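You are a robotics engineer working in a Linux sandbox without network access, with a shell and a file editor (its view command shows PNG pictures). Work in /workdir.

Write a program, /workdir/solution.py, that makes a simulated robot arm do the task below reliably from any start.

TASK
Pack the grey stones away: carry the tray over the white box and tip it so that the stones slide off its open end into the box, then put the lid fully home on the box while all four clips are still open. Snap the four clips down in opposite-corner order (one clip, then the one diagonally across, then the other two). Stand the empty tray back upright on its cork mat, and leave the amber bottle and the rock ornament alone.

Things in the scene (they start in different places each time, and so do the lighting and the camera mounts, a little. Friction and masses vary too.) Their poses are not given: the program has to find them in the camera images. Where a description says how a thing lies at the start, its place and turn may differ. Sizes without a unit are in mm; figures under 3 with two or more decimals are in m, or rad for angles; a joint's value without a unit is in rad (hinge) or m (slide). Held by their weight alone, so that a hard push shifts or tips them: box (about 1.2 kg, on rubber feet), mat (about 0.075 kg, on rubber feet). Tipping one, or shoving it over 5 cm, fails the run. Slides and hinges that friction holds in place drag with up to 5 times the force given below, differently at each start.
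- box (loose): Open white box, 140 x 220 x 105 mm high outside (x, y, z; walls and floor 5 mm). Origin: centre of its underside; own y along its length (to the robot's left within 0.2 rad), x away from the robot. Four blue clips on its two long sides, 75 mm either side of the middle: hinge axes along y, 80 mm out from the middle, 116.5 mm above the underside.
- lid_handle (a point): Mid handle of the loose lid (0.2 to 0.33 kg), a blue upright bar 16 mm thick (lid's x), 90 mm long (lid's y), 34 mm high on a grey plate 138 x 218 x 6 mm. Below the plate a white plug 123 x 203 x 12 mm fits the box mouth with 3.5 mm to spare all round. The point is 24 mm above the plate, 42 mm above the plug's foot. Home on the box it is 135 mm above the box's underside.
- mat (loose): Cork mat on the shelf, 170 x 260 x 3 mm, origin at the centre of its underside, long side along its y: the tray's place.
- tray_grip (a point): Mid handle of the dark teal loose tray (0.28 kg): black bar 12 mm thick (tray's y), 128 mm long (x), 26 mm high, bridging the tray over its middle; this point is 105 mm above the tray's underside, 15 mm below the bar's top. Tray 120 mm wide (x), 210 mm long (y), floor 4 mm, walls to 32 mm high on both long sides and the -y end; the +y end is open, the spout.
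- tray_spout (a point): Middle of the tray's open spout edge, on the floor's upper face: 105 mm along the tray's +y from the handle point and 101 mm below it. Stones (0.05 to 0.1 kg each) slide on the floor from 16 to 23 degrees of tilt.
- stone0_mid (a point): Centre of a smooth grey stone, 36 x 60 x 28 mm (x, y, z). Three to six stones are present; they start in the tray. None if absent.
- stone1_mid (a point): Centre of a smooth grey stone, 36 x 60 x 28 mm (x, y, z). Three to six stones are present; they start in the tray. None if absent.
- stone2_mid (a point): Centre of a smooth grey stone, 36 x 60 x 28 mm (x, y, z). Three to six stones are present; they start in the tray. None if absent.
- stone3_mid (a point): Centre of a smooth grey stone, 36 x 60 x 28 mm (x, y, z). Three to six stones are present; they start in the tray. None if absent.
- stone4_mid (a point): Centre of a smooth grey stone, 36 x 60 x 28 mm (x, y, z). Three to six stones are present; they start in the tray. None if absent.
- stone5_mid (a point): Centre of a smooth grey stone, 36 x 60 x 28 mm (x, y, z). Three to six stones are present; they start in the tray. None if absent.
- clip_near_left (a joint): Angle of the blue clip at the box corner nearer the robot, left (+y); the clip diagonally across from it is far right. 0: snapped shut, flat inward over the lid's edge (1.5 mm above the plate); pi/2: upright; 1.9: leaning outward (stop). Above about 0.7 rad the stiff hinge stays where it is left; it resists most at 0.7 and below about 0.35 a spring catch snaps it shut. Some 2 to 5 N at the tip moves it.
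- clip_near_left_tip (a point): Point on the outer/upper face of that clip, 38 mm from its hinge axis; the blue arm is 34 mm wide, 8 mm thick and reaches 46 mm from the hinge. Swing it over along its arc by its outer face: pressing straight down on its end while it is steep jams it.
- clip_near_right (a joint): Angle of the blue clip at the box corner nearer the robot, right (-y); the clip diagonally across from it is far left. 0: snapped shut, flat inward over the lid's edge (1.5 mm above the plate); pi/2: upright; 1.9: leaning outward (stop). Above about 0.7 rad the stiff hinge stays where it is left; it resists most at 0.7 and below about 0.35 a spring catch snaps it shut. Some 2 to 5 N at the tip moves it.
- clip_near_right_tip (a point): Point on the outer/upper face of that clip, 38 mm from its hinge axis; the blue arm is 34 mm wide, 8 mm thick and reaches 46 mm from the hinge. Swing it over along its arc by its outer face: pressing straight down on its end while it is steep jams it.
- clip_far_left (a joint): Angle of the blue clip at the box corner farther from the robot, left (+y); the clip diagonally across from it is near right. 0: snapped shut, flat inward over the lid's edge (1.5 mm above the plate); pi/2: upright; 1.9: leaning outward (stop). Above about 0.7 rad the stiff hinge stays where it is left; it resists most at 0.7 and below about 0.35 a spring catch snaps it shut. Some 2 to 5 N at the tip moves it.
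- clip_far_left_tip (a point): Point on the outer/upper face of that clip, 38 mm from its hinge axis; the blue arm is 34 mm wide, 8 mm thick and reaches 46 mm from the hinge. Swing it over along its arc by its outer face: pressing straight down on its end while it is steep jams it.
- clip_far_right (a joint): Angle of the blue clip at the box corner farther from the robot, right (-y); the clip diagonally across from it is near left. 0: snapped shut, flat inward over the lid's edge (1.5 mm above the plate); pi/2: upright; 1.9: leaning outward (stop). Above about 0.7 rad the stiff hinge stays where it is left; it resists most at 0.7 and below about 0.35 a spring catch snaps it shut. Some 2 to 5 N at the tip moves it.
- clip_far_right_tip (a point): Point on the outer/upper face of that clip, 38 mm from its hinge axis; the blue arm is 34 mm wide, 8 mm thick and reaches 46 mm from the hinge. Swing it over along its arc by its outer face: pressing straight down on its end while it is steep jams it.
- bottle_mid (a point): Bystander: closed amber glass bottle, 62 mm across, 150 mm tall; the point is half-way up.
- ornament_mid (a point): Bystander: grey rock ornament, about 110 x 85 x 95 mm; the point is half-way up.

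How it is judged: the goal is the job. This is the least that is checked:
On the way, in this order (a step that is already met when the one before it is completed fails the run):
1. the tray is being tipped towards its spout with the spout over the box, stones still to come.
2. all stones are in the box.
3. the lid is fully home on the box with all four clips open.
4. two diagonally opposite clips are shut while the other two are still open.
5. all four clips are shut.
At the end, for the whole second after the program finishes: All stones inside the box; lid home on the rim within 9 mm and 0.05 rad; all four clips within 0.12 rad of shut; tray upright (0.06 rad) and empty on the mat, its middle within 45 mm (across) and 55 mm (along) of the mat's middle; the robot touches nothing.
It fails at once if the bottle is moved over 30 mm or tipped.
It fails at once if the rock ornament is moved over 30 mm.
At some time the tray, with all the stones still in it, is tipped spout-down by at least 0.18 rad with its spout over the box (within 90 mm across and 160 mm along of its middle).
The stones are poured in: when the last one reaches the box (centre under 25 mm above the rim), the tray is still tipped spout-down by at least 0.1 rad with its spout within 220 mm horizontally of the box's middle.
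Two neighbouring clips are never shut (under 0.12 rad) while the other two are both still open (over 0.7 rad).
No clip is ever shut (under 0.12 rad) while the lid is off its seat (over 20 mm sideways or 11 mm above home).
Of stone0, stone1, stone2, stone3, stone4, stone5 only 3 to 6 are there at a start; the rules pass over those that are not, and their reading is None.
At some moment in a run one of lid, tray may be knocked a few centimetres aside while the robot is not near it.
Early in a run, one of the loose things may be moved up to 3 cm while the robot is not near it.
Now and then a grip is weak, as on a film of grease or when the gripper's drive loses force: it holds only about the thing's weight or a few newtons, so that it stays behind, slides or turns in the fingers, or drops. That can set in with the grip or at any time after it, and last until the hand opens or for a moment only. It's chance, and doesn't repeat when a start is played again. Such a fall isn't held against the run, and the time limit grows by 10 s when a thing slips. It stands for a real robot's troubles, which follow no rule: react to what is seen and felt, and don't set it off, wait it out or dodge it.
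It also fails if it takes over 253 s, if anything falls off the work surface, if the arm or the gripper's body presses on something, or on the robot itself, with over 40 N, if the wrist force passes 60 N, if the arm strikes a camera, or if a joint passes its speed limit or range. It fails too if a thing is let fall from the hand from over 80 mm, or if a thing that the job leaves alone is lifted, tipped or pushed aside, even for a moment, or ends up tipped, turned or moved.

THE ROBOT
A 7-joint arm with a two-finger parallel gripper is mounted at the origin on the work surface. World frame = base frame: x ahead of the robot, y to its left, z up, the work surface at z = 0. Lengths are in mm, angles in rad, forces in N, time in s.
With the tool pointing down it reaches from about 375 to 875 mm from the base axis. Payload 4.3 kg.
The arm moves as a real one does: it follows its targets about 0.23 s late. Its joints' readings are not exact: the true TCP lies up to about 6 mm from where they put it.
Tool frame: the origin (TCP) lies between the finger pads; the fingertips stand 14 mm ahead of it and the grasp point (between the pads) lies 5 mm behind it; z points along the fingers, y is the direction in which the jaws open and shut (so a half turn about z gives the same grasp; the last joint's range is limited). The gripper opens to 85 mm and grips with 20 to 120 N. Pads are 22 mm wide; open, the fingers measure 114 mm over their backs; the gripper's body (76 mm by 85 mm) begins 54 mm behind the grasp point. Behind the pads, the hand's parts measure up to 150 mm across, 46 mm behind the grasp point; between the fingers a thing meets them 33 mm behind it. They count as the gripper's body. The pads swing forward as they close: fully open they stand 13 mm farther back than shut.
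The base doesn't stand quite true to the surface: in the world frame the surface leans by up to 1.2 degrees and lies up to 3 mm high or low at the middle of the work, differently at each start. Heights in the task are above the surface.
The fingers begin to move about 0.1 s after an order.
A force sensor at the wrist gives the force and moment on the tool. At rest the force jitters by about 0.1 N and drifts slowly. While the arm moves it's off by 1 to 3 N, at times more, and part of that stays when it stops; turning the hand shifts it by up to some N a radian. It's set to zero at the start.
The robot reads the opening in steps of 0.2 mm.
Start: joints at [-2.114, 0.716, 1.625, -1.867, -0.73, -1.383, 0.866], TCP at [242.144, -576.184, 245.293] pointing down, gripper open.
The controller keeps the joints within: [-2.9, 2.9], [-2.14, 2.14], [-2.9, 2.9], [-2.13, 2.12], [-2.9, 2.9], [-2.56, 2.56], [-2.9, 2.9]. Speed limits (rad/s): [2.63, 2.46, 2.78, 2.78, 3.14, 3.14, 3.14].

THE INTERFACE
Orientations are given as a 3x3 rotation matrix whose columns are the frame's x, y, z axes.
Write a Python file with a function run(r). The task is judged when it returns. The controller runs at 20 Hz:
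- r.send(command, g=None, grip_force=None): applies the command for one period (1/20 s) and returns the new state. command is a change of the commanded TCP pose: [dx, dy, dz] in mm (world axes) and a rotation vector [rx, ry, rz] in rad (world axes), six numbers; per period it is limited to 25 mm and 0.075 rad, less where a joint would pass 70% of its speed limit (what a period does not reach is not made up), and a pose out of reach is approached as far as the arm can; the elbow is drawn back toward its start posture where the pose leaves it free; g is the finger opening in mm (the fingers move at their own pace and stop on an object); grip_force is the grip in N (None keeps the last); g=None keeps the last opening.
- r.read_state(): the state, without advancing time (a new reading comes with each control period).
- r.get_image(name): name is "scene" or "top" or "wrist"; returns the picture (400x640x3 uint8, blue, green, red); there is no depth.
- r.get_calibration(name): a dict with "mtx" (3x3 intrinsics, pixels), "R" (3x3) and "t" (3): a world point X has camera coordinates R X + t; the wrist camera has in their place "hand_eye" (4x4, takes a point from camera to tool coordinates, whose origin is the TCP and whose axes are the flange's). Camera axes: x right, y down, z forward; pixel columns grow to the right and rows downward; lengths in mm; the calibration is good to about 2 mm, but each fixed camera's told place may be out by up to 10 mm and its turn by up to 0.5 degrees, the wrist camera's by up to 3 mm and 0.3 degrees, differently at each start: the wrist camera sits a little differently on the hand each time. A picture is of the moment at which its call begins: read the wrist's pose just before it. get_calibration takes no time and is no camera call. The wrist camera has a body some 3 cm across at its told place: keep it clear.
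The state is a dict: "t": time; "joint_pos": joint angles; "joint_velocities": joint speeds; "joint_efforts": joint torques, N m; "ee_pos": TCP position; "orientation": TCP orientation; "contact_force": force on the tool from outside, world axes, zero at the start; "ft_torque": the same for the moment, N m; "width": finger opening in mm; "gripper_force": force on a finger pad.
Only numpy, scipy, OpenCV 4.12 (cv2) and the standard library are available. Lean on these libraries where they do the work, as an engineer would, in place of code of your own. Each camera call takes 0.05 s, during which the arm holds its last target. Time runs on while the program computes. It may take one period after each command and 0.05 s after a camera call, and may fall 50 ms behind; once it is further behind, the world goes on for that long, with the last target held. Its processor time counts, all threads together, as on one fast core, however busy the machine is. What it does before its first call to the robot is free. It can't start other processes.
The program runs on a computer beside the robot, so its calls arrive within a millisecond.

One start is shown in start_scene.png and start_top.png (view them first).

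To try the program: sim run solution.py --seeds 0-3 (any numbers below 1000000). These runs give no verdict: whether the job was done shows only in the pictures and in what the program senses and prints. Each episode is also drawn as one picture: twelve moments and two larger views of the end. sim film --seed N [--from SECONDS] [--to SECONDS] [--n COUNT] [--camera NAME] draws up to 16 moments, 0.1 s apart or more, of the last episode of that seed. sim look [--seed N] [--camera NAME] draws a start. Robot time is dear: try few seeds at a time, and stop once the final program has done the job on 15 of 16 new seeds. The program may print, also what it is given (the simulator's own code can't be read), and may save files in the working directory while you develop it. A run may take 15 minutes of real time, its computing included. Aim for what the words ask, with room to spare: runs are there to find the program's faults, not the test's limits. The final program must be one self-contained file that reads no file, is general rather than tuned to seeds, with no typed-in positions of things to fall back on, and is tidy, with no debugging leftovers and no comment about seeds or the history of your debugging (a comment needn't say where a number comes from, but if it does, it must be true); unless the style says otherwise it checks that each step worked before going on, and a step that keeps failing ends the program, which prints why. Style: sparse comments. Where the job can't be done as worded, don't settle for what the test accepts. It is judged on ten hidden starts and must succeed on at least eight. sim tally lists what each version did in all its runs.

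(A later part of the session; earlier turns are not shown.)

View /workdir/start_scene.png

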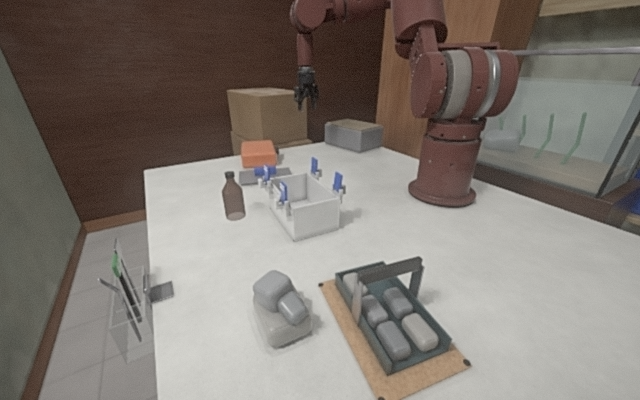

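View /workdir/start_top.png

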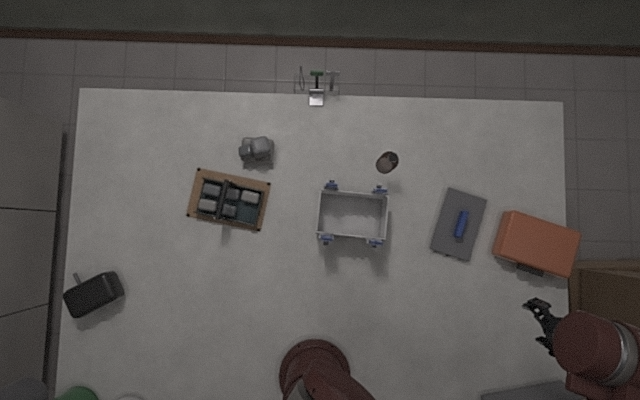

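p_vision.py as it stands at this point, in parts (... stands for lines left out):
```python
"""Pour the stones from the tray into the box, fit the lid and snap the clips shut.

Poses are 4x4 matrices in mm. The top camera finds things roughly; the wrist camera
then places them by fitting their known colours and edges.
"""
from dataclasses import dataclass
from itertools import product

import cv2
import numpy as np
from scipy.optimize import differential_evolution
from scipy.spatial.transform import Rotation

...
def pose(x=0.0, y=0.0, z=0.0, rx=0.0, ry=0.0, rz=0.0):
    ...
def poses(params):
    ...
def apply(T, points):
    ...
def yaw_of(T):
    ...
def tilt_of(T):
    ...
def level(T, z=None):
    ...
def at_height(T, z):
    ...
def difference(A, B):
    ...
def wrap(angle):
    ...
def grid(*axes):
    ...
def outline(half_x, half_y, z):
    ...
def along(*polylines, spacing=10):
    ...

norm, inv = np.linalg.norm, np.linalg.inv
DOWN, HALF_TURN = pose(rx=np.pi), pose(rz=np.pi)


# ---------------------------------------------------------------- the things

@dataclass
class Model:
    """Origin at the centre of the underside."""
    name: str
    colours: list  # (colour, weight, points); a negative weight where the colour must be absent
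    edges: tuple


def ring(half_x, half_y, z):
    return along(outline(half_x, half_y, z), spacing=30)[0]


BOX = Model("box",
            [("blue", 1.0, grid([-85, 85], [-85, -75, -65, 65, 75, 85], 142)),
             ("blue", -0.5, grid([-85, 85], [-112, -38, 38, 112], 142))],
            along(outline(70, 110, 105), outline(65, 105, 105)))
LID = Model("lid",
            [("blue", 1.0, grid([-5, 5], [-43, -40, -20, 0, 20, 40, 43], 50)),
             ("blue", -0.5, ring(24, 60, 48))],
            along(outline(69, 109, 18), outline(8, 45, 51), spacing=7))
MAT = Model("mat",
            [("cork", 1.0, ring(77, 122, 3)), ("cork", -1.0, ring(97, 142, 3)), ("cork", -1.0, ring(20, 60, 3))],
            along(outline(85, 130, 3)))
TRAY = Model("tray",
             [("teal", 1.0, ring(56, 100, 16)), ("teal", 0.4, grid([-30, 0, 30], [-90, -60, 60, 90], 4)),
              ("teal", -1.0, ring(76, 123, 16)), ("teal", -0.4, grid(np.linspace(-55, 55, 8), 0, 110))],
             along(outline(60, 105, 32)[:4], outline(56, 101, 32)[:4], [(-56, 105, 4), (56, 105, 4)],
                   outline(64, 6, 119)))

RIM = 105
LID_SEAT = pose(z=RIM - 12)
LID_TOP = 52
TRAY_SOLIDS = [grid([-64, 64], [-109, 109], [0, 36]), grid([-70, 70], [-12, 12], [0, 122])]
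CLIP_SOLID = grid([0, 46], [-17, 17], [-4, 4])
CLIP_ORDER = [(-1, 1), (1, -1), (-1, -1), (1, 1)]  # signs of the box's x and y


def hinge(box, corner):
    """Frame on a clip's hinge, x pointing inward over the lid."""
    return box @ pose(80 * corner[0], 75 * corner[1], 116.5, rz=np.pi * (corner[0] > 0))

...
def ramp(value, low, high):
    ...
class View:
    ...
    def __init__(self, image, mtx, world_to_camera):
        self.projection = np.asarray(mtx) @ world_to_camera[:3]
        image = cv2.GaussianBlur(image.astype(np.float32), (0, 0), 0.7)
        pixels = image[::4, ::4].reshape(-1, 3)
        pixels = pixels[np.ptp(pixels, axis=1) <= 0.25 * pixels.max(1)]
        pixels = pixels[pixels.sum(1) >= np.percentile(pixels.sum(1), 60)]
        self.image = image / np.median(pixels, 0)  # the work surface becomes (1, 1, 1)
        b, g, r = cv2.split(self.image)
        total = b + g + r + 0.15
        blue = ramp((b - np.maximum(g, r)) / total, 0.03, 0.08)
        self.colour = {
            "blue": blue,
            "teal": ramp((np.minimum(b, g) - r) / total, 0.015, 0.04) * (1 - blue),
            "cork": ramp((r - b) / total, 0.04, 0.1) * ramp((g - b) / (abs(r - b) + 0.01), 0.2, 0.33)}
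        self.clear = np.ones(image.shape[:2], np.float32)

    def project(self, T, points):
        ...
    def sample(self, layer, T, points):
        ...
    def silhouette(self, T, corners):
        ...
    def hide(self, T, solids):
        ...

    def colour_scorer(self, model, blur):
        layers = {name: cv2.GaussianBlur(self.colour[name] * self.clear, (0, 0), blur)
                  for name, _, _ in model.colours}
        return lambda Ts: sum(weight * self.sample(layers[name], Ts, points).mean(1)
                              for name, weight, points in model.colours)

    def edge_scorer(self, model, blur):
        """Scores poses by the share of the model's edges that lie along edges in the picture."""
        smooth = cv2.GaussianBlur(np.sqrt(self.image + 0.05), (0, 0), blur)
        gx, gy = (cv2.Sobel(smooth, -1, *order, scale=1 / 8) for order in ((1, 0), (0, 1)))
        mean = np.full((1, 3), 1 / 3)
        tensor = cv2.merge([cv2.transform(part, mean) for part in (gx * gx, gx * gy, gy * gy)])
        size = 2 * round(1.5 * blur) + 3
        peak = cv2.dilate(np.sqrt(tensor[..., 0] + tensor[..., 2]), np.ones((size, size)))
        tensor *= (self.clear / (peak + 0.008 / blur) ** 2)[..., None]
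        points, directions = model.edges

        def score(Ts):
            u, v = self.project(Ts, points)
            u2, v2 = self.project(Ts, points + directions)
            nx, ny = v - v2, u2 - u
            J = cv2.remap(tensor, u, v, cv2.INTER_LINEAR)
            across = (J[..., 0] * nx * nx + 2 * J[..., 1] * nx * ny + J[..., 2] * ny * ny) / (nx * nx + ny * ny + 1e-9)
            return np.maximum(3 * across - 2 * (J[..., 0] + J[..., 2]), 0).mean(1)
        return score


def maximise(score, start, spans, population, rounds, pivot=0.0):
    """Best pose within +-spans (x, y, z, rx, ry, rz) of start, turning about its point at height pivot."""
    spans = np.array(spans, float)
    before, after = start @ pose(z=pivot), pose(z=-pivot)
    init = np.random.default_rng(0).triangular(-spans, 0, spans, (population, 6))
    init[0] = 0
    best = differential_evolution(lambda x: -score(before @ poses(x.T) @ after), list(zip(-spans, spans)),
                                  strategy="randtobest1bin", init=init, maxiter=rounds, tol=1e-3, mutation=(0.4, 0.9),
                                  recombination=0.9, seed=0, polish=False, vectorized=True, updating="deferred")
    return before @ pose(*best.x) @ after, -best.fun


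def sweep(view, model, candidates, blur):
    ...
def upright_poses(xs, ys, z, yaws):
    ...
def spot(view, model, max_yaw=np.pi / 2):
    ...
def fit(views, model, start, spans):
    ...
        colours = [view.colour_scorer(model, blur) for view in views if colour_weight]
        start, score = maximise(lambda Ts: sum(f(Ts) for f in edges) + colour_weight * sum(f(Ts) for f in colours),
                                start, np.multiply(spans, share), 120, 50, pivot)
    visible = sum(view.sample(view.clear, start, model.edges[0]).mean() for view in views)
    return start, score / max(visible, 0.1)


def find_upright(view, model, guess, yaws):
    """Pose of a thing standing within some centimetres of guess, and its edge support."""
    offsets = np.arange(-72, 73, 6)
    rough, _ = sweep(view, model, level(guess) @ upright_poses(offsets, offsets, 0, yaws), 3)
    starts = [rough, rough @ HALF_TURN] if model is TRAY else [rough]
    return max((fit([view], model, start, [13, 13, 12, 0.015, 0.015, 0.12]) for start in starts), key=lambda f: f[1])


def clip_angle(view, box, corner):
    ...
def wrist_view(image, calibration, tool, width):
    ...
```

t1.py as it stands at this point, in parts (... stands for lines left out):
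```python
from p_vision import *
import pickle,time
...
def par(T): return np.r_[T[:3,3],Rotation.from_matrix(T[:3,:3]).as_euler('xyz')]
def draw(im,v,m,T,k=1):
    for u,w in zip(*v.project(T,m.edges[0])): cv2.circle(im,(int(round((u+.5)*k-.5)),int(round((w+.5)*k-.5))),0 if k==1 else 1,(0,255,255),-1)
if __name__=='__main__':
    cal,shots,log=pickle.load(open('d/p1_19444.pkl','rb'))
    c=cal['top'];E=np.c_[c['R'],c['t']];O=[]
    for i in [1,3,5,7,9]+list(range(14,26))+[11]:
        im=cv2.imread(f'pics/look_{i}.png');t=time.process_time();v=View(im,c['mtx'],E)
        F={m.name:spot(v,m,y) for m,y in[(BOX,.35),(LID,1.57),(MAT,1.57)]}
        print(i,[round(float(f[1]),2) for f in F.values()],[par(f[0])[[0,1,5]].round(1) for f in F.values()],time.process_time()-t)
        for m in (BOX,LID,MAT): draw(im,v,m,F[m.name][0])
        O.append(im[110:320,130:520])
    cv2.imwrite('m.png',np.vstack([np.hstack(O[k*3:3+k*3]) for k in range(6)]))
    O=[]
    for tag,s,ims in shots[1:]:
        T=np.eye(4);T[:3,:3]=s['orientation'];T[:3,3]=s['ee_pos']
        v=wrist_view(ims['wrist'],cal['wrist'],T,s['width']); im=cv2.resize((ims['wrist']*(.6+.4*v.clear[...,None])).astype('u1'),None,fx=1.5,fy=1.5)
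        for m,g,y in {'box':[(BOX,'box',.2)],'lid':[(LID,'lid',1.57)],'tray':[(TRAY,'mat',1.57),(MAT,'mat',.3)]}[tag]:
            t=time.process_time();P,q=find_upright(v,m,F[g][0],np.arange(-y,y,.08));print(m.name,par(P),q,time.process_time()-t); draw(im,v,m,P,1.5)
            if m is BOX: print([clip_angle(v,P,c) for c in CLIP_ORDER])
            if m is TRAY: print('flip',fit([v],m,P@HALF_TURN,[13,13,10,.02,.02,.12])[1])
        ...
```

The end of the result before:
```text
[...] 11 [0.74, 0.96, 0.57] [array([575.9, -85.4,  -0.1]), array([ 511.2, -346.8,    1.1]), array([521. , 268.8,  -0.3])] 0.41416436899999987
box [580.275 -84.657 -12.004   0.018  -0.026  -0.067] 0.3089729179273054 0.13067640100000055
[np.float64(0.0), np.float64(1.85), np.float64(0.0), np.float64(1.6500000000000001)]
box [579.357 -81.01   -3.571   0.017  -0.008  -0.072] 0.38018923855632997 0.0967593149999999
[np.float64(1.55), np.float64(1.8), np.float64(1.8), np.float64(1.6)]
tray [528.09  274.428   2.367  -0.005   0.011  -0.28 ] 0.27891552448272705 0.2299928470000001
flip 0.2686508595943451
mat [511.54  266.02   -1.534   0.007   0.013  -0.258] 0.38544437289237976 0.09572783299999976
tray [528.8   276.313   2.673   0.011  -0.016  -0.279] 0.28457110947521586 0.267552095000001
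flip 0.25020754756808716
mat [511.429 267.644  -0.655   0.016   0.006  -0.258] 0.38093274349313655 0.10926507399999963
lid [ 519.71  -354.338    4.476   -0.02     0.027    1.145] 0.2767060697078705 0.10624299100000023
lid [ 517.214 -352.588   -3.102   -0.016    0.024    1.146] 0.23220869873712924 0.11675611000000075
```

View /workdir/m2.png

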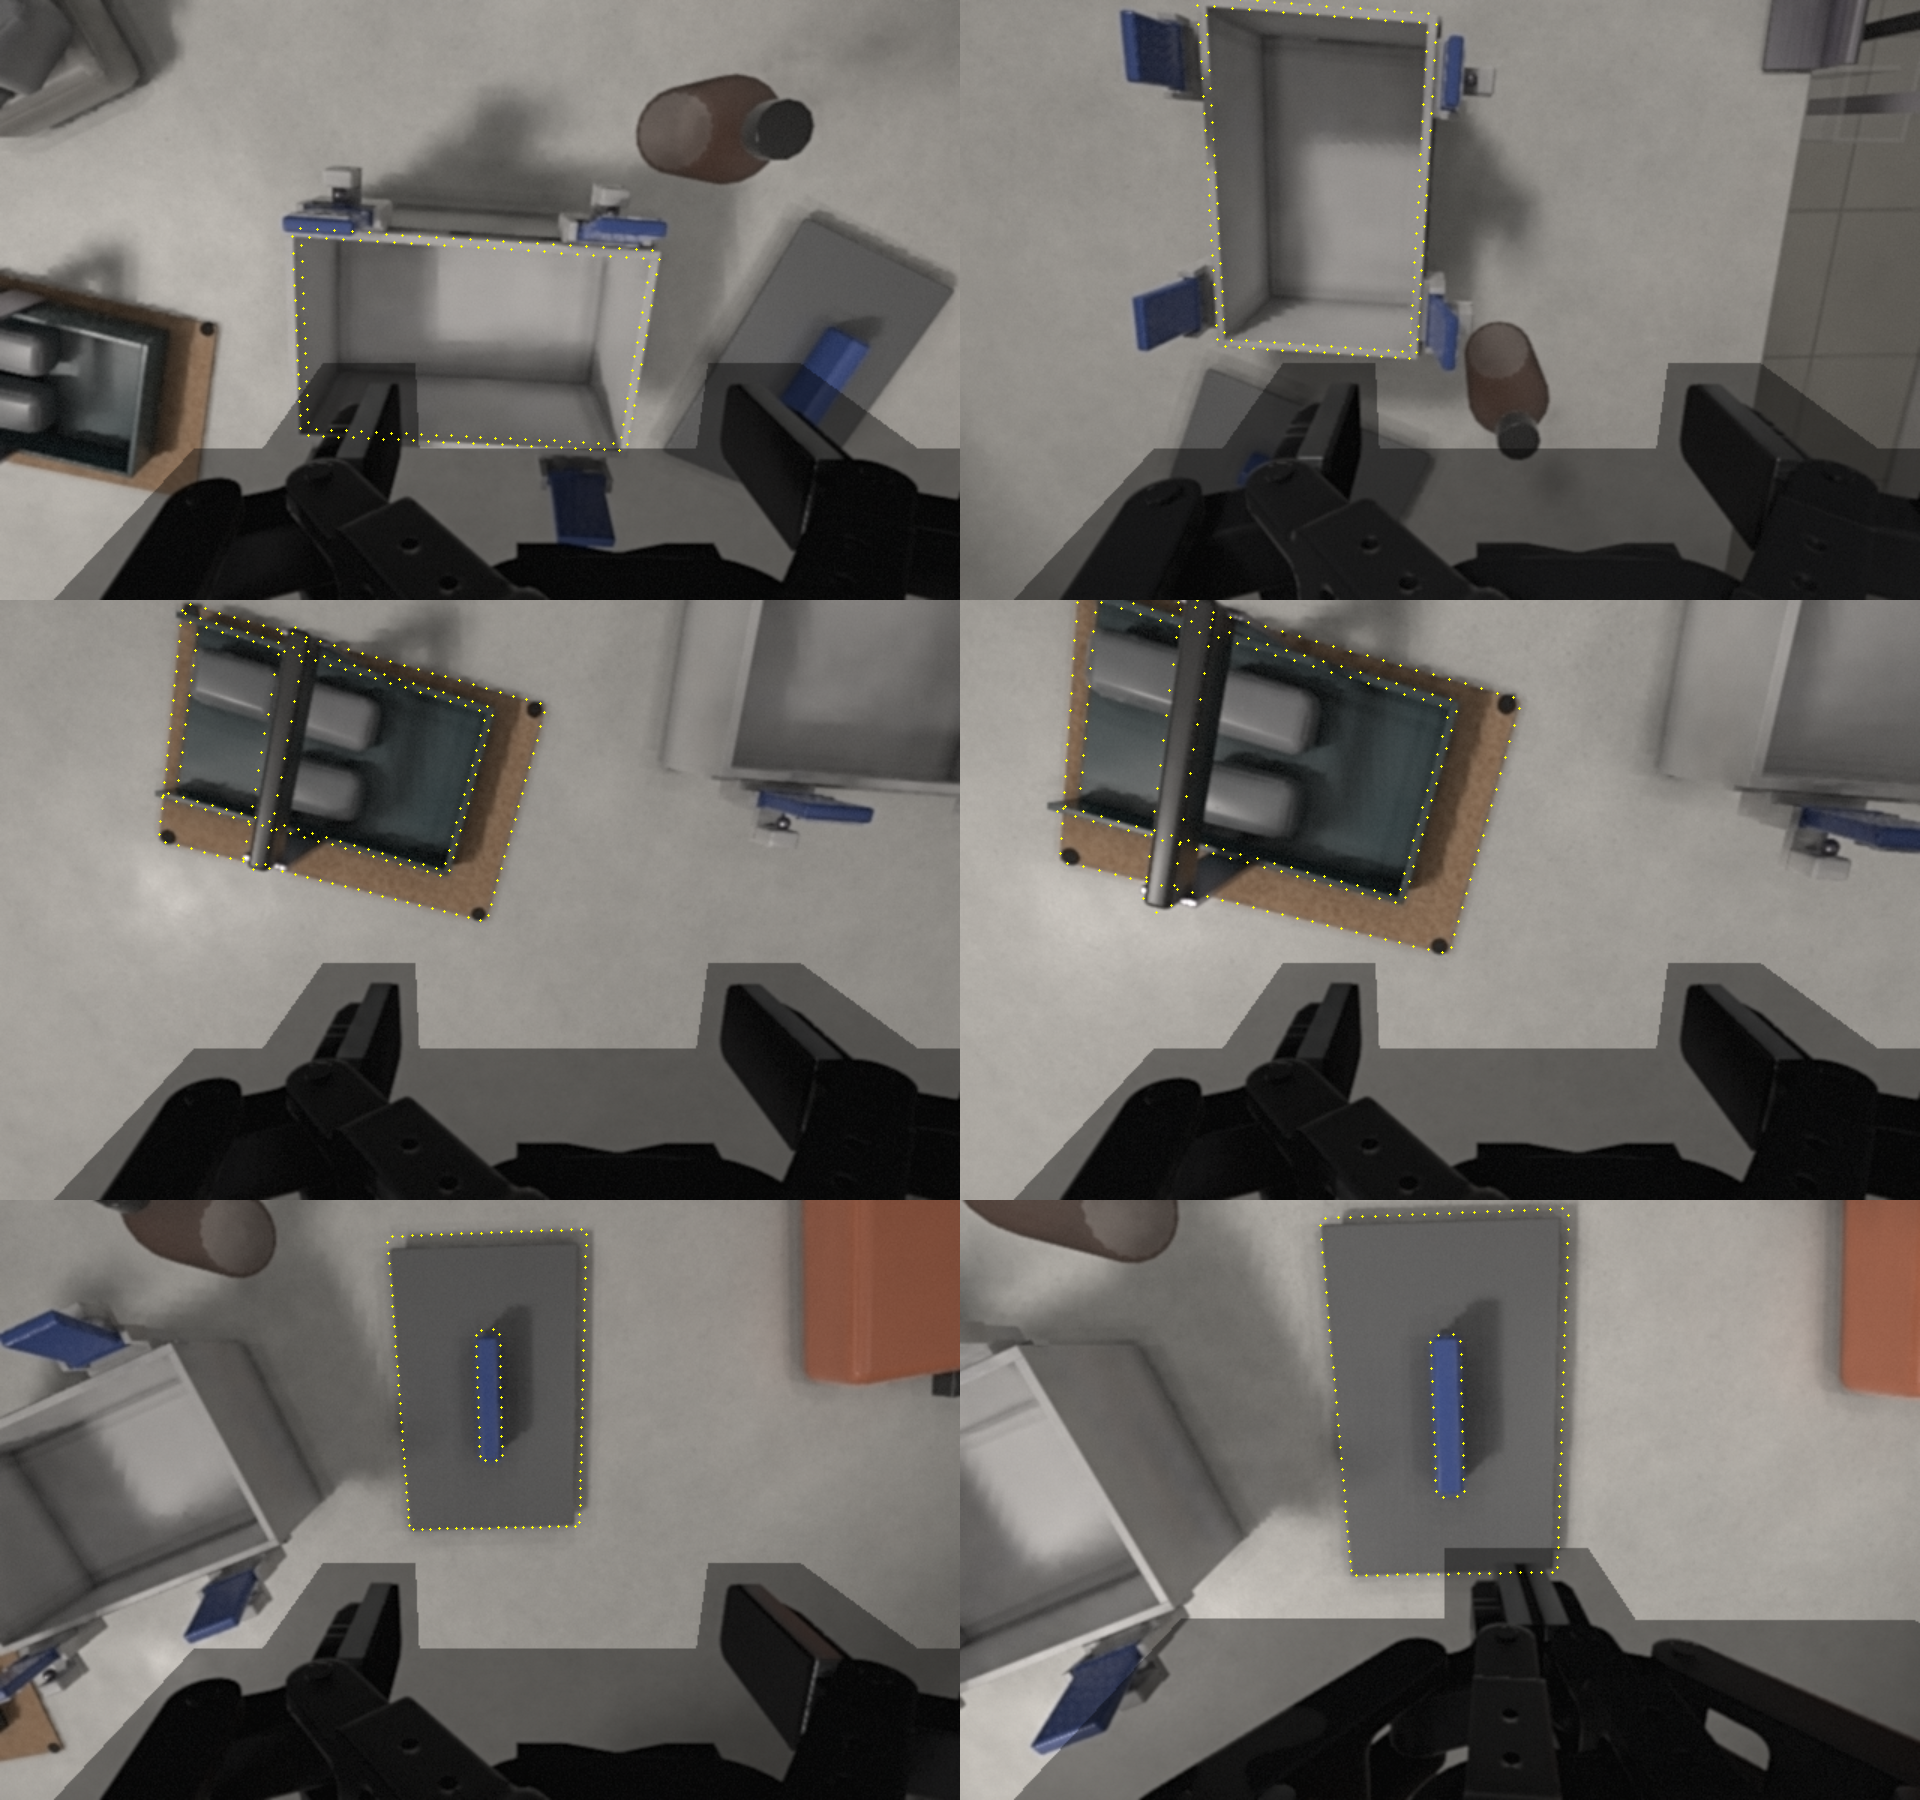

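```bash
cd /workdir; python3 - <<'E'
s=open('p_vision.py').read()
a=s.index('def along');b=s.index('norm, inv')
s=s[:a]+'''def pieces(polyline, length=24):
    """A polyline cut into short pieces, as an array of (start, end)."""
    out = []
    for a, b in zip(np.array(polyline), np.array(polyline[1:])):
        cuts = np.linspace(a, b, max(1, round(norm(b - a) / length)) + 1)
        out += zip(cuts, cuts[1:])
    return np.array(out)


'''+s[b:]
a=s.index('@dataclass');b=s.index('RIM = ')
s=s[:a]+'''class Model:
    """What a thing looks like, with the origin at the centre of its underside.

    colours: (colour, weight, points), the weight negative where the colour must be absent.
    lines: (polyline, side), side 1 if it is usually brighter inside, -1 if outside, else 0.
    """

    def __init__(self, name, colours, lines):
        self.name, self.colours = name, colours
        self.edges = np.concatenate([pieces(line) for line, _ in lines])
        self.sides = np.concatenate([np.full(len(pieces(line)), side) for line, side in lines])


def ring(half_x, half_y, z):
    return pieces(outline(half_x, half_y, z), 30).mean(1)


BOX = Model("box",
            [("blue", 1.0, grid([-85, 85], [-85, -75, -65, 65, 75, 85], 142)),
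             ("blue", -0.5, grid([-85, 85], [-112, -38, 38, 112], 142))],
            [(outline(70, 110, 105), 1), (outline(65, 105, 105), -1)])
LID = Model("lid",
            [("blue", 1.0, grid([-4, 4], [-42, -38, -20, 0, 20, 38, 42], 50)), ("blue", -0.5, ring(24, 60, 48))],
            [(outline(69, 109, 18), 0), (outline(8, 45, 51), 0)])
MAT = Model("mat",
            [("cork", 1.0, ring(77, 122, 3)), ("cork", -1.0, ring(97, 142, 3)), ("cork", -1.0, ring(20, 60, 3))],
            [(outline(85, 130, 3), -1)])
TRAY = Model("tray",
             [("teal", 1.0, ring(56, 100, 16)), ("teal", 0.4, grid([-30, 0, 30], [-90, -60, 60, 90], 4)),
              ("teal", -1.0, ring(76, 123, 16)), ("teal", -0.4, grid(np.linspace(-55, 55, 8), 0, 110))],
             [(outline(60, 105, 32)[:4], 0), (outline(56, 101, 32)[:4], -1), ([(56, 105, 4), (-56, 105, 4)], -1),
              (outline(64, 6, 119), 0)])

'''+s[b:]
s=s.replace("from dataclasses import dataclass\n","")
a=s.index('    def edge_scorer');b=s.index('def maximise')
s=s[:a]+'''    def edges_near(self, model, T, reach, count=6):
        """Picture edges parallel to each visible piece of the model.

        Returns their offsets in pixels, their merits (0 to 1), and each piece's pixel normal and index.
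        """
        a, b = (np.column_stack(self.project(T, model.edges[:, i])) for i in (0, 1))
        inward = (b - a)[:, ::-1] * [1, -1] / (norm(b - a, axis=1, keepdims=True) + 1e-6)
        steps = np.arange(-reach - 1, reach + 1.1, 0.5)
        spine = a[:, None] + (b - a)[:, None] * np.linspace(0.1, 0.9, 12)[:, None]
        seen = np.flatnonzero(cv2.remap(self.clear, spine.astype(np.float32), None, cv2.INTER_LINEAR).min(1) > 0.9)
        strips = (spine[:, :, None] + inward[:, None, None] * steps[:, None]).astype(np.float32)
        profile = cv2.remap(self.contrast, strips.reshape(-1, len(steps), 2), None, cv2.INTER_LINEAR,
                            borderMode=cv2.BORDER_REPLICATE).reshape(*strips.shape[:3], 3).mean(1)[seen]
        slope = profile[:, 2:] - profile[:, :-2]
        size = norm(slope, axis=2)
        left, mid, right = size[:, :-2], size[:, 1:-1], size[:, 2:]
        offset = steps[2:-2] + 0.25 * (right - left) / np.maximum(2 * mid - left - right, 1e-9)
        merit = ((mid > left) & (mid >= right)) * (0.7 * ramp(mid, 0.003, 0.015) + 0.3 * ramp(mid, 0.015, 0.07))
        merit *= np.where(slope[:, 1:-1, 0] * model.sides[seen, None] < 0, 0.3, 1)
        best = np.argsort(-merit, axis=1)[:, :count]
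        return (np.clip(np.take_along_axis(offset, best, 1), -reach, reach), np.take_along_axis(merit, best, 1),
                inward[seen], seen)


'''+s[b:]
s=s.replace('''        self.clear = np.ones''','''        self.contrast = cv2.merge([np.sqrt(total / 3), (b - r) / total, (g - (b + r) / 2) / total])
        self.clear = np.ones''')
a=s.index('def fit');b=s.index('def find_upright')
s=s[:a]+'''def fit(view, model, start, sigmas):
    """Pose refined on edges, and how well (0 to 1) the visible edges bear it out.

    sigmas say how far start may be out in x, y, z, rx, ry, rz. Many perturbed starts are drawn to their
    nearest edges side by side, so that a shadow or a parallel edge does not capture the fit.
    """
    middles = model.edges.mean(1)
    pivot = pose(z=middles[:, 2].mean())
    rng = np.random.default_rng(0)
    x, support = np.zeros(6), 0.0

    def placed(xs):
        return start @ pivot @ poses(np.atleast_2d(xs) * sigmas) @ inv(pivot)

    for scatter in (1.0, 0.6, 0.3, 0.0):
        offset, merit, normal, seen = view.edges_near(model, placed(x)[0], 24)
        if len(seen) < 6:
            return start, 0.0
        pixels = np.stack(view.project(placed(x + 0.1 * np.eye(7, 6, -1)), middles[seen]), axis=2)
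        jacobian = ((pixels[1:] - pixels[0]) * normal).sum(2).T / 0.1
        moves = rng.normal(0, scatter, (250 if scatter else 1, 6))
        moves[0] = 0
        for width in (2.5, 2.5, 1.5, 1.5, 1.0, 1.0, 0.8, 0.8) if scatter > 0.5 else (1.2, 1.0, 0.8, 0.8):
            error = offset - (moves @ jacobian.T)[..., None]
            weight = merit * np.exp(-0.5 * np.minimum((error / width) ** 2, 50))
            nearest = weight.argmax(2)[..., None]
            weight, error = (np.take_along_axis(v, nearest, 2)[..., 0] for v in (weight, error))
            prior = 0.5 * width ** 2
            hessian = (jacobian.T * weight[:, None]) @ jacobian + prior * np.eye(6)
            gradient = (weight * error) @ jacobian - prior * (x + moves)
            moves += np.linalg.solve(hessian, gradient[..., None])[..., 0]
        best = np.argmax(weight.sum(1) - 0.25 * ((x + moves) ** 2).sum(1))
        x, support = x + moves[best], weight[best].mean()
    return placed(x)[0], support


'''+s[b:]
s=s.replace("fit([view], model, start, [13, 13, 12, 0.015, 0.015, 0.12])","fit(view, model, start, [7, 7, 6, 0.012, 0.012, 0.06])")
open('p_vision.py','w').write(s)
s=open('t1.py').read()
s=s.replace("m.edges[0]","np.r_[m.edges[:,0],m.edges.mean(1)]").replace("fit([v],m,P@HALF_TURN,[13,13,10,.02,.02,.12])","fit(v,m,level(P,3)@HALF_TURN,[7, 7, 6, 0.012, 0.012, 0.06])").replace("for i in [1,3,5,7,9]+list(range(14,26))+[11]","for i in [11]").replace("    cv2.imwrite('m.png'","    0 and cv2.imwrite('m.png'")
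open('t1.py','w').write(s)
E
OMP_NUM_THREADS=1 python3 t1.py | cut -c1-170
```

View /workdir/m2.png

```text
11 [0.74, 0.98, 0.57] [array([575.9, -85.4,  -0.1]), array([ 510.6, -346.7,    1.1]), array([521. , 268.8,  -0.3])] 0.45156017700000006
box [579.052 -82.996  -3.93    0.005  -0.001  -0.068] 0.6527593268906868 0.024578019000000006
[np.float64(0.0), np.float64(1.8), np.float64(0.0), np.float64(1.6)]
box [578.567 -81.427  -3.666   0.011   0.001  -0.069] 0.7057749716042323 0.026502880000000006
[np.float64(1.6), np.float64(1.8), np.float64(1.8), np.float64(1.6)]
tray [528.318 274.675   0.956   0.014   0.006  -0.281] 0.6851595903523738 0.08213326300000001
flip 0.5985156392050575
mat [511.322 266.155  -1.728   0.008   0.001  -0.258] 0.8164675892802583 0.02529145999999982
tray [528.303 276.498   2.177   0.017   0.011  -0.28 ] 0.7044616365060176 0.08521719599999988
flip 0.5940904083581605
mat [511.397 267.962  -0.683   0.012  -0.001  -0.258] 0.8617850512902436 0.024521959000000093
lid [ 514.887 -348.843  -15.571    0.006   -0.014    1.15 ] 0.7148475338670993 0.032931826
lid [ 515.791 -349.075  -14.225    0.013   -0.021    1.149] 0.7222179618410536 0.03313110500000005
```

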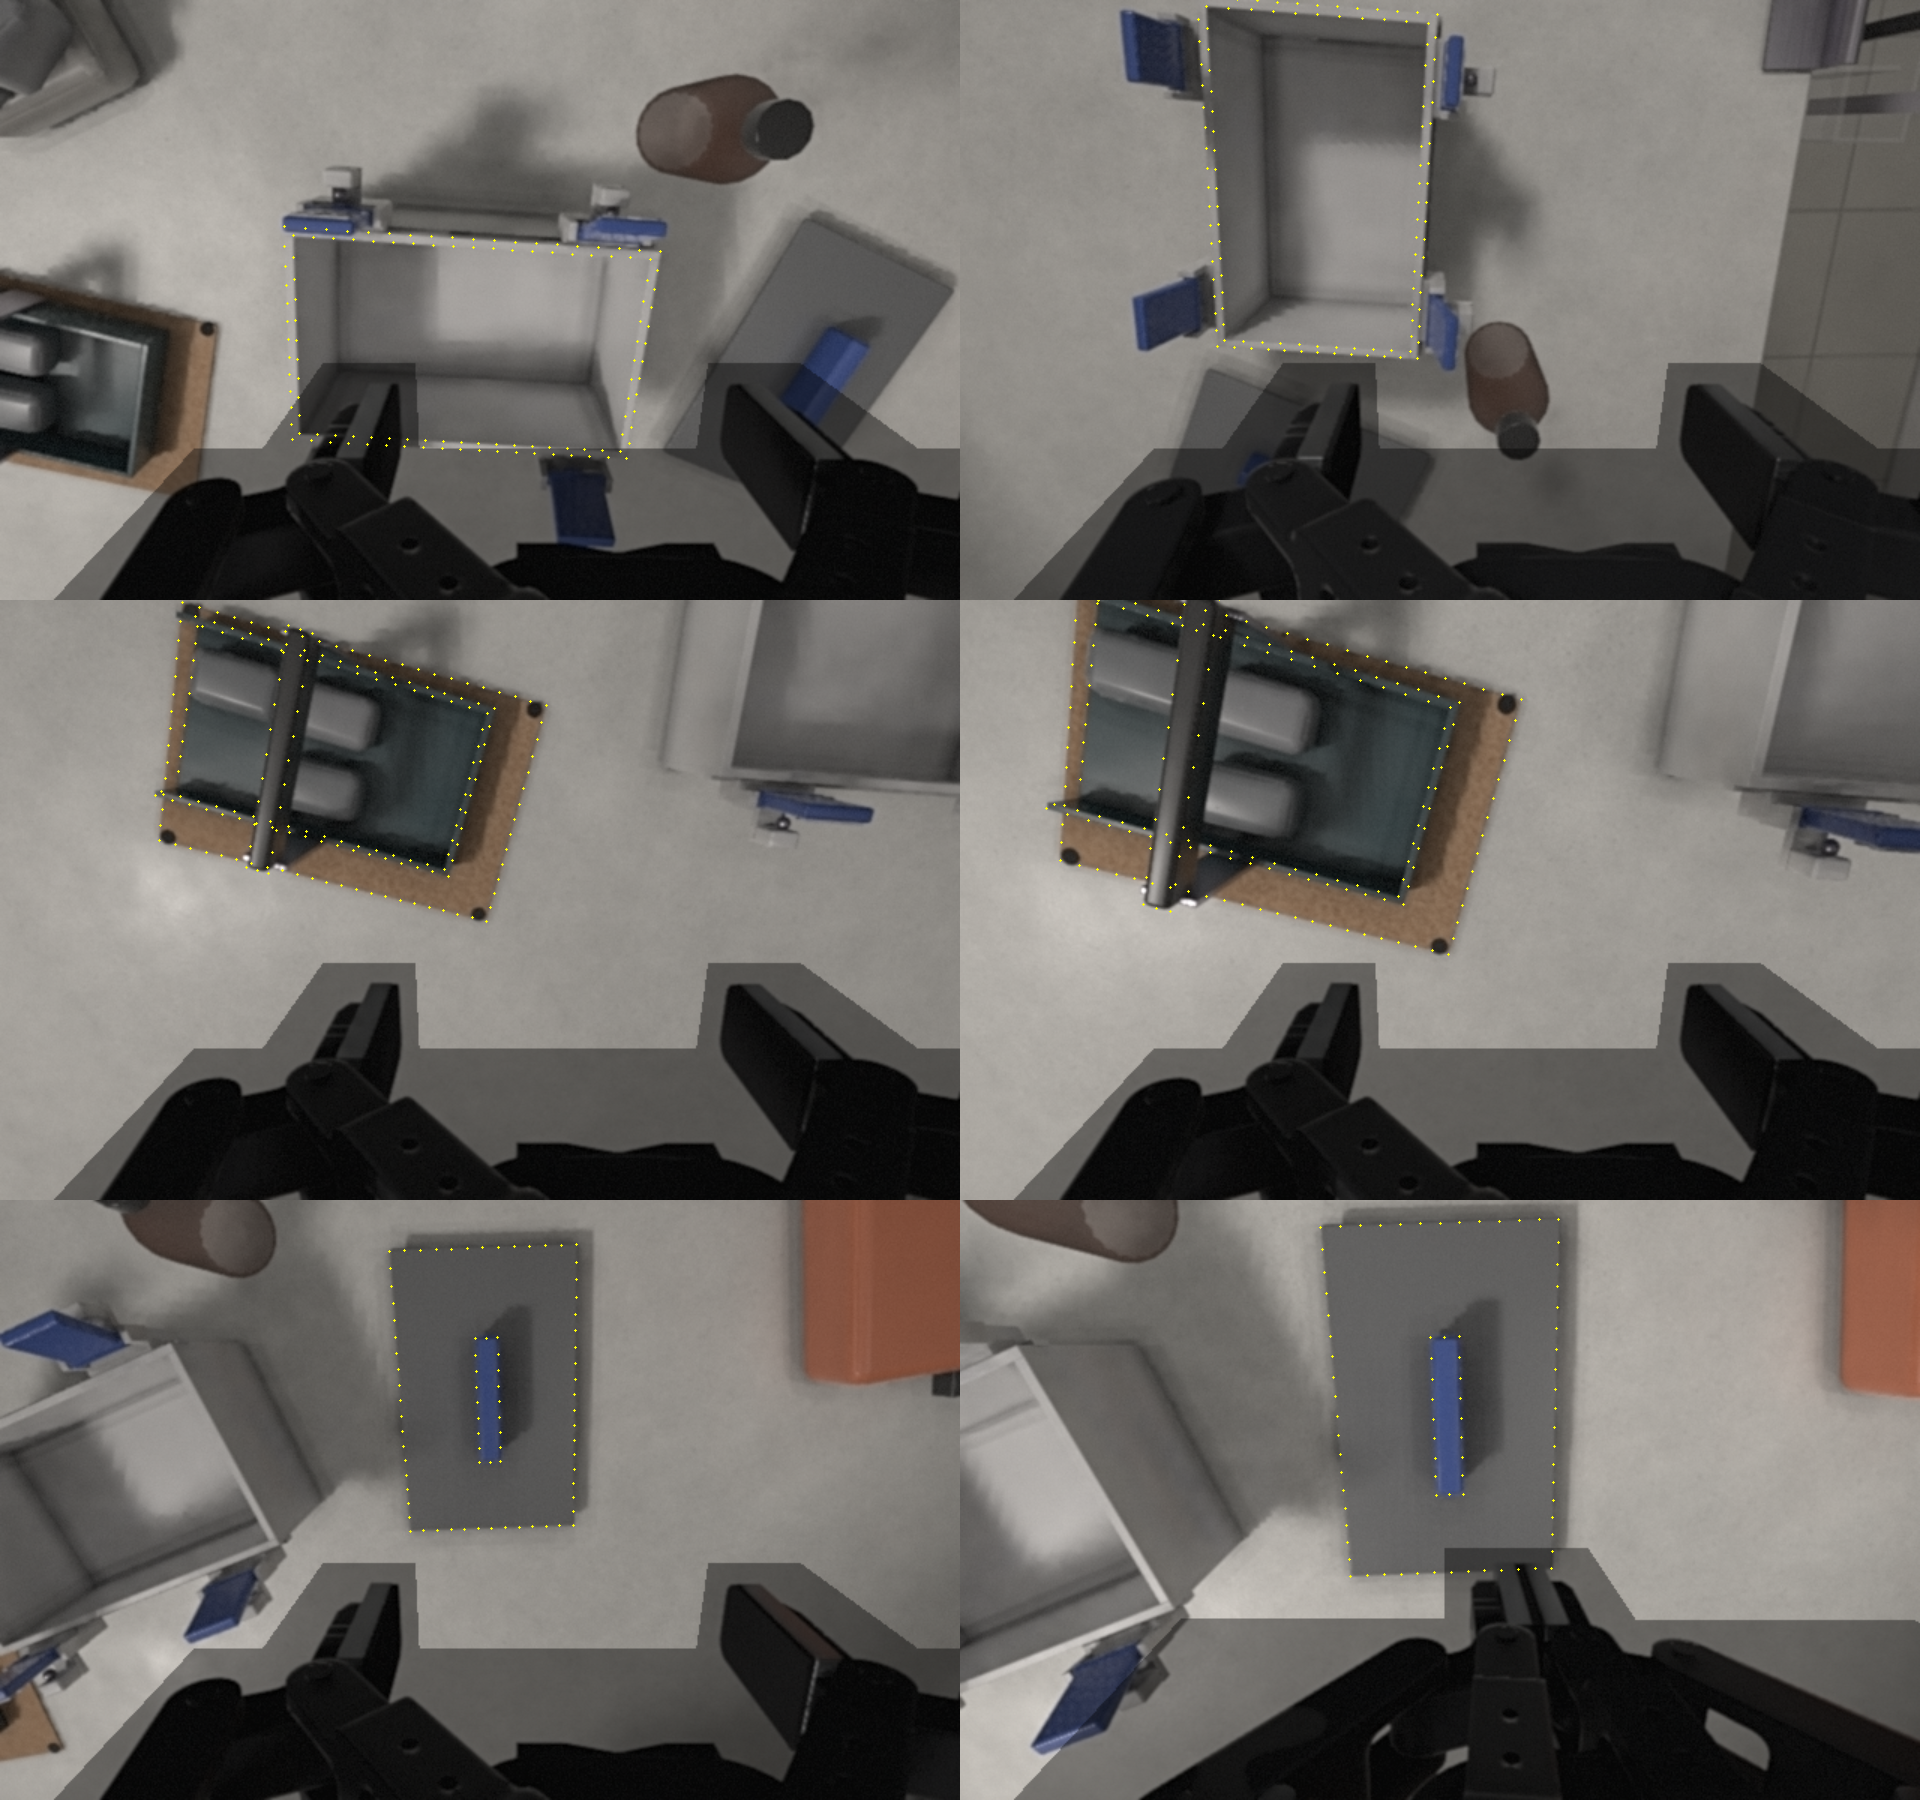

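```bash
cd /workdir; sed -i 's/\[7, 7, 6, 0.012, 0.012, 0.06\]/[7, 7, 8, 0.012, 0.012, 0.06]/' p_vision.py
cat > p_arm.py <<'E'


# ---------------------------------------------------------------- the arm

PERIOD = 0.05
OPEN = 85
FINGERTIP = 14
TRAVEL_HEIGHT = 290


class StepFailed(Exception):
    pass


def heading(T):
    """The tool's yaw from straight outward, unwrapped over the last joint's range."""
    return wrap(yaw_of(T) - np.arctan2(T[1, 3], T[0, 3]) - 0.4) + 0.4


def facing(frame, preferred=0.6):
    """Of a frame and its half turn, the one whose heading is nearer the preferred one."""
    return min(frame, frame @ HALF_TURN, key=lambda T: abs(wrap(heading(T) - preferred)))


def swing(A, B):
    """Path from A to B in cylindrical coordinates, which keeps clear of the base."""
    a, b = (np.array([norm(T[:2, 3]), np.arctan2(T[1, 3], T[0, 3]), T[2, 3], heading(T)]) for T in (A, B))
    lean_a, lean_b = inv(level(A)) @ A, inv(level(B)) @ B
    turn = difference(lean_a, lean_b)[1]

    def path(u):
        radius, azimuth, z, yaw = a + (b - a) * u
        T = pose(radius * np.cos(azimuth), radius * np.sin(azimuth), z, rz=azimuth + yaw)
        T[:3, :3] = T[:3, :3] @ Rotation.from_rotvec(turn * u).as_matrix() @ lean_a[:3, :3]
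        return T
    return path


def crowding(T):
    """How far the wrist is inside the distance from the shoulder at which the elbow is fully bent."""
    return max(0.0, 570 - norm(apply(T, [0, 0, -359]) - [0, 0, 365]))


class Arm:
    def __init__(self, robot):
        self.robot = robot
        self.state = robot.read_state()
        self.target = self.tool
        self.holding = None

    @property
    def tool(self):
        T = pose(*self.state["ee_pos"])
        T[:3, :3] = self.state["orientation"]
        return T

    @property
    def force(self):
        return np.array(self.state["contact_force"])

    def step(self, T, opening=None, grip_force=None):
        self.state = self.robot.send(np.concatenate(difference(self.target, T)), opening, grip_force)
        self.target = T
        if self.holding and self.state["width"] < 5:
            lost, self.holding = self.holding, None
            raise StepFailed(f"the {lost} slipped out of the fingers")

    def wait(self, seconds):
        """Holds still, and returns the mean force meanwhile."""
        forces = []
        for _ in range(round(seconds / PERIOD)):
            self.step(self.target)
            forces.append(self.force)
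        return np.mean(forces, 0)

    def settle(self):
        self.wait(0.25)
        for _ in range(15):
            before = self.tool
            self.wait(0.15)
            shift, turn = difference(before, self.tool)
            if norm(shift) < 0.4 and norm(turn) < 0.002 and norm(self.state["joint_velocities"]) < 0.08:
                break

    def follow(self, path, speed=260, turn_rate=0.7, max_force=25):
        """Runs path(0..1) with a smooth start and stop, at the given mean speeds at most."""
        samples = [path(u) for u in np.linspace(0, 1, 9)]
        length, angle = np.sum([norm(difference(a, b), axis=1) for a, b in zip(samples, samples[1:])], 0)
        seconds = max(length / speed, angle / turn_rate, np.sqrt(length / speed), 0.2)
        unloaded = self.force
        for u in np.linspace(0, 1, round(seconds / PERIOD) + 1)[1:]:
            goal = path(u * u * (3 - 2 * u))
            # Close to the base the elbow has to swing round to make room, which takes time.
            parts = max(1, int(np.ceil((crowding(goal) - crowding(self.target)) / 2.5)))
            leg = swing(self.target, goal)
            for part in range(parts):
                self.step(leg((part + 1) / parts))
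                if norm(self.force - unloaded) > max_force and norm(self.force) > norm(unloaded):
                    self.step(self.tool)
                    raise StepFailed("the hand met something in its way")

    def move(self, goal, speed=260, turn_rate=0.7, tolerance=1.5):
        for _ in range(4):
            self.follow(swing(self.target, goal), speed, turn_rate)
            self.settle()
            miss, twist = norm(difference(self.tool, goal), axis=1)
            if miss < tolerance and twist < 0.005 * tolerance:
                return
            self.target = self.tool
        if miss > 4 * tolerance:
            raise StepFailed("a pose is out of reach")

    def touch_down(self, travel, force):
        """Sinks slowly until the upward force has risen by the given amount; tells whether it did."""
        unloaded = self.wait(0.2)[2]
        for _ in range(round(travel / 0.4)):
            self.step(pose(z=-0.4) @ self.target)
            if self.force[2] - unloaded > force:
                self.step(at_height(self.target, self.tool[2, 3]))
                self.wait(0.3)
                return True
        return False

    def fingers(self, opening, grip_force=None):
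        self.holding = None
        self.step(self.target, opening, grip_force)
        self.wait(0.15)
        for _ in range(20):
            before = self.state["width"]
            self.wait(0.1)
            if abs(self.state["width"] - before) < 0.3:
                break

    def rise(self, z=TRAVEL_HEIGHT):
        if self.target[2, 3] < z - 5:
            self.follow(swing(self.target, at_height(self.target, z)))

    def look(self):
        self.state = self.robot.read_state()
        return wrist_view(self.robot.get_image("wrist"), self.robot.get_calibration("wrist"), self.tool,
                          self.state["width"])
E
cat > p_job.py <<'E'


# ---------------------------------------------------------------- the job

CARRY_HEIGHT = 180  # of a carried thing's underside: above the clips and the bottle
QUARTER_TURN = pose(rz=np.pi / 2)


class Job:
    def __init__(self, robot):
        self.robot, self.arm = robot, Arm(robot)
        self.place = {}

    def report(self, text):
        print(f"{self.arm.state['t']:6.1f} s  {text}")

    def top_view(self):
        camera = self.robot.get_calibration("top")
        return View(self.robot.get_image("top"), camera["mtx"], np.column_stack([camera["R"], camera["t"]]))

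    def survey(self):
        view = self.top_view()
        for model, max_yaw in ((BOX, 0.42), (LID, np.pi / 2), (MAT, np.pi / 2)):
            self.place[model], score = spot(view, model, max_yaw)
            if score < 0.12:
                raise StepFailed(f"the {model.name} is not in sight")
        self.place[TRAY] = self.place[MAT]

    def look_down_on(self, frame, distance=400):
        self.arm.rise()
        self.arm.step(self.arm.target, OPEN)
        self.arm.move(level(frame) @ pose(0.115 * distance - 72, -20, distance - 128) @ DOWN, tolerance=4)
        return self.arm.look()

    def locate(self, view, model, max_turn):
        found, support = find_upright(view, model, self.place[model], np.arange(-max_turn, max_turn, 0.07))
        if support < 0.35:
            raise StepFailed(f"the {model.name} is not where it was expected")
        self.place[model] = found
        return found

    def measure_box(self):
        view = self.look_down_on(self.place[BOX] @ pose(z=RIM) @ QUARTER_TURN)
        box = self.locate(view, BOX, 0.21)
        print([clip_angle(view, box, c) for c in CLIP_ORDER])
        return box

    def pick(self, model, grasp, thickness, grip_force):
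        arm = self.arm
        arm.step(arm.target, 50)
        arm.move(at_height(grasp, max(200, grasp[2, 3] + 60)), tolerance=3)
        arm.move(grasp @ pose(z=-40))
        arm.move(grasp, 50)
        arm.fingers(0, grip_force)
        if abs(arm.state["width"] - thickness) > 4:
            raise StepFailed(f"the fingers missed the {model.name}'s handle")
        arm.holding = model.name
        held = inv(arm.tool) @ self.place[model]
        arm.move(pose(z=15) @ arm.target, 40)
        return self.in_hand(arm.look(), model, held)

    def in_hand(self, view, model, held):
        found, support = fit(view, model, self.arm.tool @ held, [3, 3, 4, 0.02, 0.02, 0.01])
        return inv(self.arm.tool) @ found

    def pour(self):
        arm = self.arm
        view = self.look_down_on(facing(self.place[MAT]), 430)
        mat = self.locate(view, MAT, 0.35)
        tray = self.locate(view, TRAY, np.pi / 2)
        held = self.pick(TRAY, facing(tray @ pose(z=100)) @ DOWN, 12, 100)
        arm.move(level(tray, CARRY_HEIGHT) @ inv(held), 150)

        def tipped(y, z, angle):
            return self.place[BOX] @ pose(0, y, z, rx=-angle) @ pose(y=-105) @ inv(held)
        arm.move(tipped(-40, CARRY_HEIGHT, 0), 150, 0.5)
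        view = arm.look()
        held = self.in_hand(view, TRAY, held)
        view.hide(arm.tool @ held, TRAY_SOLIDS)
        find_upright(view, BOX, self.place[BOX], [0])
        arm.move(tipped(-30, RIM + 17, 0.21), 100, 0.2)
        arm.look()
        arm.follow(lambda u: tipped(-30 - 20 * u, RIM + 17, 0.21 + 0.35 * u), 100, 0.1)
        arm.wait(0.8)
        self.in_hand(arm.look(), TRAY, held)
        arm.follow(lambda u: tipped(-50, RIM + 17 + 60 * u, 0.56 * (1 - u)), 150, 0.4)
        goal = min(mat, mat @ HALF_TURN, key=lambda T: abs(yaw_of(T))) @ pose(z=3)
        arm.move(at_height(goal, CARRY_HEIGHT) @ inv(held), 200)
        held = self.in_hand(arm.look(), TRAY, held)
        arm.move(pose(z=8) @ goal @ inv(held), 150)
        print(arm.touch_down(25, 4), (arm.tool @ held)[2, 3] - goal[2, 3])
        arm.fingers(50)
        self.place[TRAY] = goal
        view = self.look_down_on(facing(self.place[MAT]), 430)
        mat = self.locate(view, MAT, 0.35)
        tray = self.locate(view, TRAY, np.pi / 2)

    def fit_lid(self):
        arm = self.arm
        seat = self.measure_box() @ LID_SEAT
        view = self.look_down_on(facing(self.place[LID] @ QUARTER_TURN), 430)
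        lid = self.locate(view, LID, np.pi / 2)
        lid = self.place[LID] = facing(lid @ QUARTER_TURN) @ inv(QUARTER_TURN)
        held = self.pick(LID, lid @ pose(z=37) @ QUARTER_TURN @ DOWN, 16, 60)
        arm.move(level(lid, CARRY_HEIGHT) @ inv(held), 200)
        arm.move(at_height(seat, CARRY_HEIGHT) @ inv(held), 200)
        held = self.in_hand(arm.look(), LID, held)
        arm.move(at_height(seat, CARRY_HEIGHT) @ inv(held), 200)
        arm.move(seat @ pose(z=20) @ inv(held), 50, tolerance=0.7)
        arm.look()
        print(arm.touch_down(30, 6), (arm.tool @ held)[2, 3] - seat[2, 3])
        arm.fingers(50)
        self.place[LID] = seat
        view = self.look_down_on(self.place[BOX] @ pose(z=RIM) @ QUARTER_TURN)
        self.locate(view, LID, 0.2)

    def clips(self):
        arm = self.arm
        box = self.place[BOX]
        arm.step(arm.target, 0, 60)
        top = box @ LID_SEAT @ pose(z=LID_TOP + FINGERTIP) @ DOWN
        arm.move(pose(z=60) @ top)
        arm.move(pose(z=8) @ top, 100)
        print(arm.touch_down(20, 4), arm.tool[2, 3] - top[2, 3])
        box = pose(z=arm.tool[2, 3] - top[2, 3]) @ box
        for corner in CLIP_ORDER:
            frame = hinge(box, corner)

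            def tool(inward, up):
                T = box @ DOWN
                T[:3, 3] = apply(frame, [inward - 11, 0, up + FINGERTIP])
                return T

            def arc(u):
                x, _, z = apply(pose(ry=-(2.2 - 2.05 * u)), [37, 0, 4])
                return tool(x, z)
            arm.rise(tool(0, 65)[2, 3])
            arm.move(pose(z=38) @ arc(0))
            arm.move(arc(0), 80)
            arm.follow(arc, 30)
            arm.wait(0.4)
        view = self.look_down_on(self.place[BOX] @ pose(z=RIM) @ QUARTER_TURN)
        self.locate(view, LID, 0.2)
        print([clip_angle(view, self.place[BOX], c) for c in CLIP_ORDER])


def run(r):
    job = Job(r)
    job.survey()
    job.measure_box()
    job.pour()
    job.fit_lid()
    job.clips()
E
cat > p_dev.py <<'E'


# ---- development wrapper
import pickle, traceback
np.set_printoptions(precision=3,suppress=True,linewidth=200,legacy='1.25')
def par(T): return np.r_[T[:3,3].round(1),Rotation.from_matrix(T[:3,:3]).as_euler('xyz')]
_run=run
class Rec:
    def __init__(s,r): s.r=r; s.log=[]; s.shots=[]; s.fits=[]
    def send(s,c,g=None,f=None):
        g,f=HOOK(s,g,f)
        st=s.r.send(c,g,f); s.log.append((np.array(c),g,st)); return st
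    def read_state(s): return s.r.read_state()
    def get_calibration(s,n): return s.r.get_calibration(n)
    def get_image(s,n):
        st=s.r.read_state(); im=s.r.get_image(n); s.shots.append((n,st,im)); return im
def HOOK(s,g,f): return g,f
VERBOSE=True
def run(r):
    global fit
    rec=Rec(r); _fit=fit
    def fit(view,model,start,sig):
        T,q=_fit(view,model,start,sig); rec.fits.append((len(rec.shots)-1,model.name,start,T,q))
        if VERBOSE: print('   fit',len(rec.shots)-1,round(rec.shots[-1][1]['t'],1),model.name,par(T),round(q,2))
        return T,q
    cal={n:r.get_calibration(n) for n in ['top','scene','wrist']}
    name='d/r_%d.pkl'%int(abs(cal['top']['t'][0])*1000); print(name)
    try: _run(rec)
    except Exception: traceback.print_exc()
    finally: pickle.dump((cal,rec.shots,rec.log,rec.fits),open(name,'wb'))
E
cat > build.sh <<'E'
cat p_vision.py p_arm.py p_job.py > solution.py; cat solution.py p_dev.py > dev.py
E
cat > show.py <<'E'
import sys,pickle
from solution import *
import solution
cal,shots,log,fits=pickle.load(open(sys.argv[1],'rb'))
sel=[int(a) for a in sys.argv[2:]] or range(len(shots)); O=[]
for i in sel:
    n,s,im=shots[i]; im=im.copy()
    if n=='wrist':
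        T=pose(*s['ee_pos']);T[:3,:3]=s['orientation'];v=wrist_view(im,cal['wrist'],T,s['width']); best={}
        for k,m,st,P,q in fits:
            if k==i and q>=best.get(m,(0,0))[1]: best[m]=(P,q)
        for m,(P,q) in best.items():
            e=getattr(solution,m.upper()).edges
            for u,w in zip(*v.project(P,np.r_[e[:,0],e.mean(1)])): cv2.circle(im,(int(u*16),int(w*16)),14,(0,255,255),-1,cv2.LINE_AA,4)
    cv2.putText(im,'%d t=%.1f'%(i,s['t']),(5,390),0,.7,(0,255,0),2);O.append(im)
c=3 if len(O)>4 else 2
while len(O)%c:O.append(O[0]*0)
cv2.imwrite('m.png',np.vstack([np.hstack(O[k:k+c]) for k in range(0,len(O),c)]))
E
cat > tr.py <<'E'
import sys,pickle,numpy as np
np.set_printoptions(precision=2,suppress=True,linewidth=200)
cal,shots,log,fits=pickle.load(open(sys.argv[1],'rb'));a,b,k=float(sys.argv[2]),float(sys.argv[3]),int(sys.argv[4])
for c,g,s in [l for l in log if a<=l[2]['t']<=b][::k]: print('%.2f'%s['t'],s['ee_pos'].round(1),s['contact_force'].round(1),s['ft_torque'],round(s['width'],1),round(s['gripper_force']),s['joint_pos'] if len(sys.argv)>5 else '')
E
sh build.sh; sim run dev.py --seeds 3
```

```text
seed 3: ran (20.1 s, 0.6 s of it while the program computed)
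  peaks (forces smoothed over 0.04 s; joint_speed as a share of its limit): {'wrist_N': 0.97, 'joint_speed': 0.36}
  printed:
    Traceback (most recent call last):
      File "/workdir/dev.py", line 614, in run
        try: _run(rec)
             ~~~~^^^^^
      File "/workdir/dev.py", line 584, in run
        job.pour()
        ~~~~~~~~^^
      File "/workdir/dev.py", line 504, in pour
        held = self.pick(TRAY, facing(tray @ pose(z=100)) @ DOWN, 12, 100)
      File "/workdir/dev.py", line 485, in pick
        arm.move(grasp @ pose(z=-40))
        ~~~~~~~~^^^^^^^^^^^^^^^^^^^^^
      File "/workdir/dev.py", line 403, in move
        raise StepFailed("a pose is out of reach")
    program.StepFailed: a pose is out of reach
    d/r_17883.pkl
       fit 1 6.2 box [590.9    96.8    -0.2    -0.004  -0.009   0.05 ] 0.74
    [1.7000000000000002, 1.55, 1.55, 1.75]
       fit 2 10.1 mat [ 414.4   -245.3     -9.9      0.006   -0.005   -0.187] 0.92
       fit 2 10.1 tray [ 418.2   -238.6     -5.3      0.005   -0.008   -0.231] 0.81
       fit 2 10.1 tray [ 417.4   -240.6     -6.8      0.013    0.004    2.912] 0.72
seed 3 drawn, picture: /workdir/pics/film_5_3.png
1 run
```

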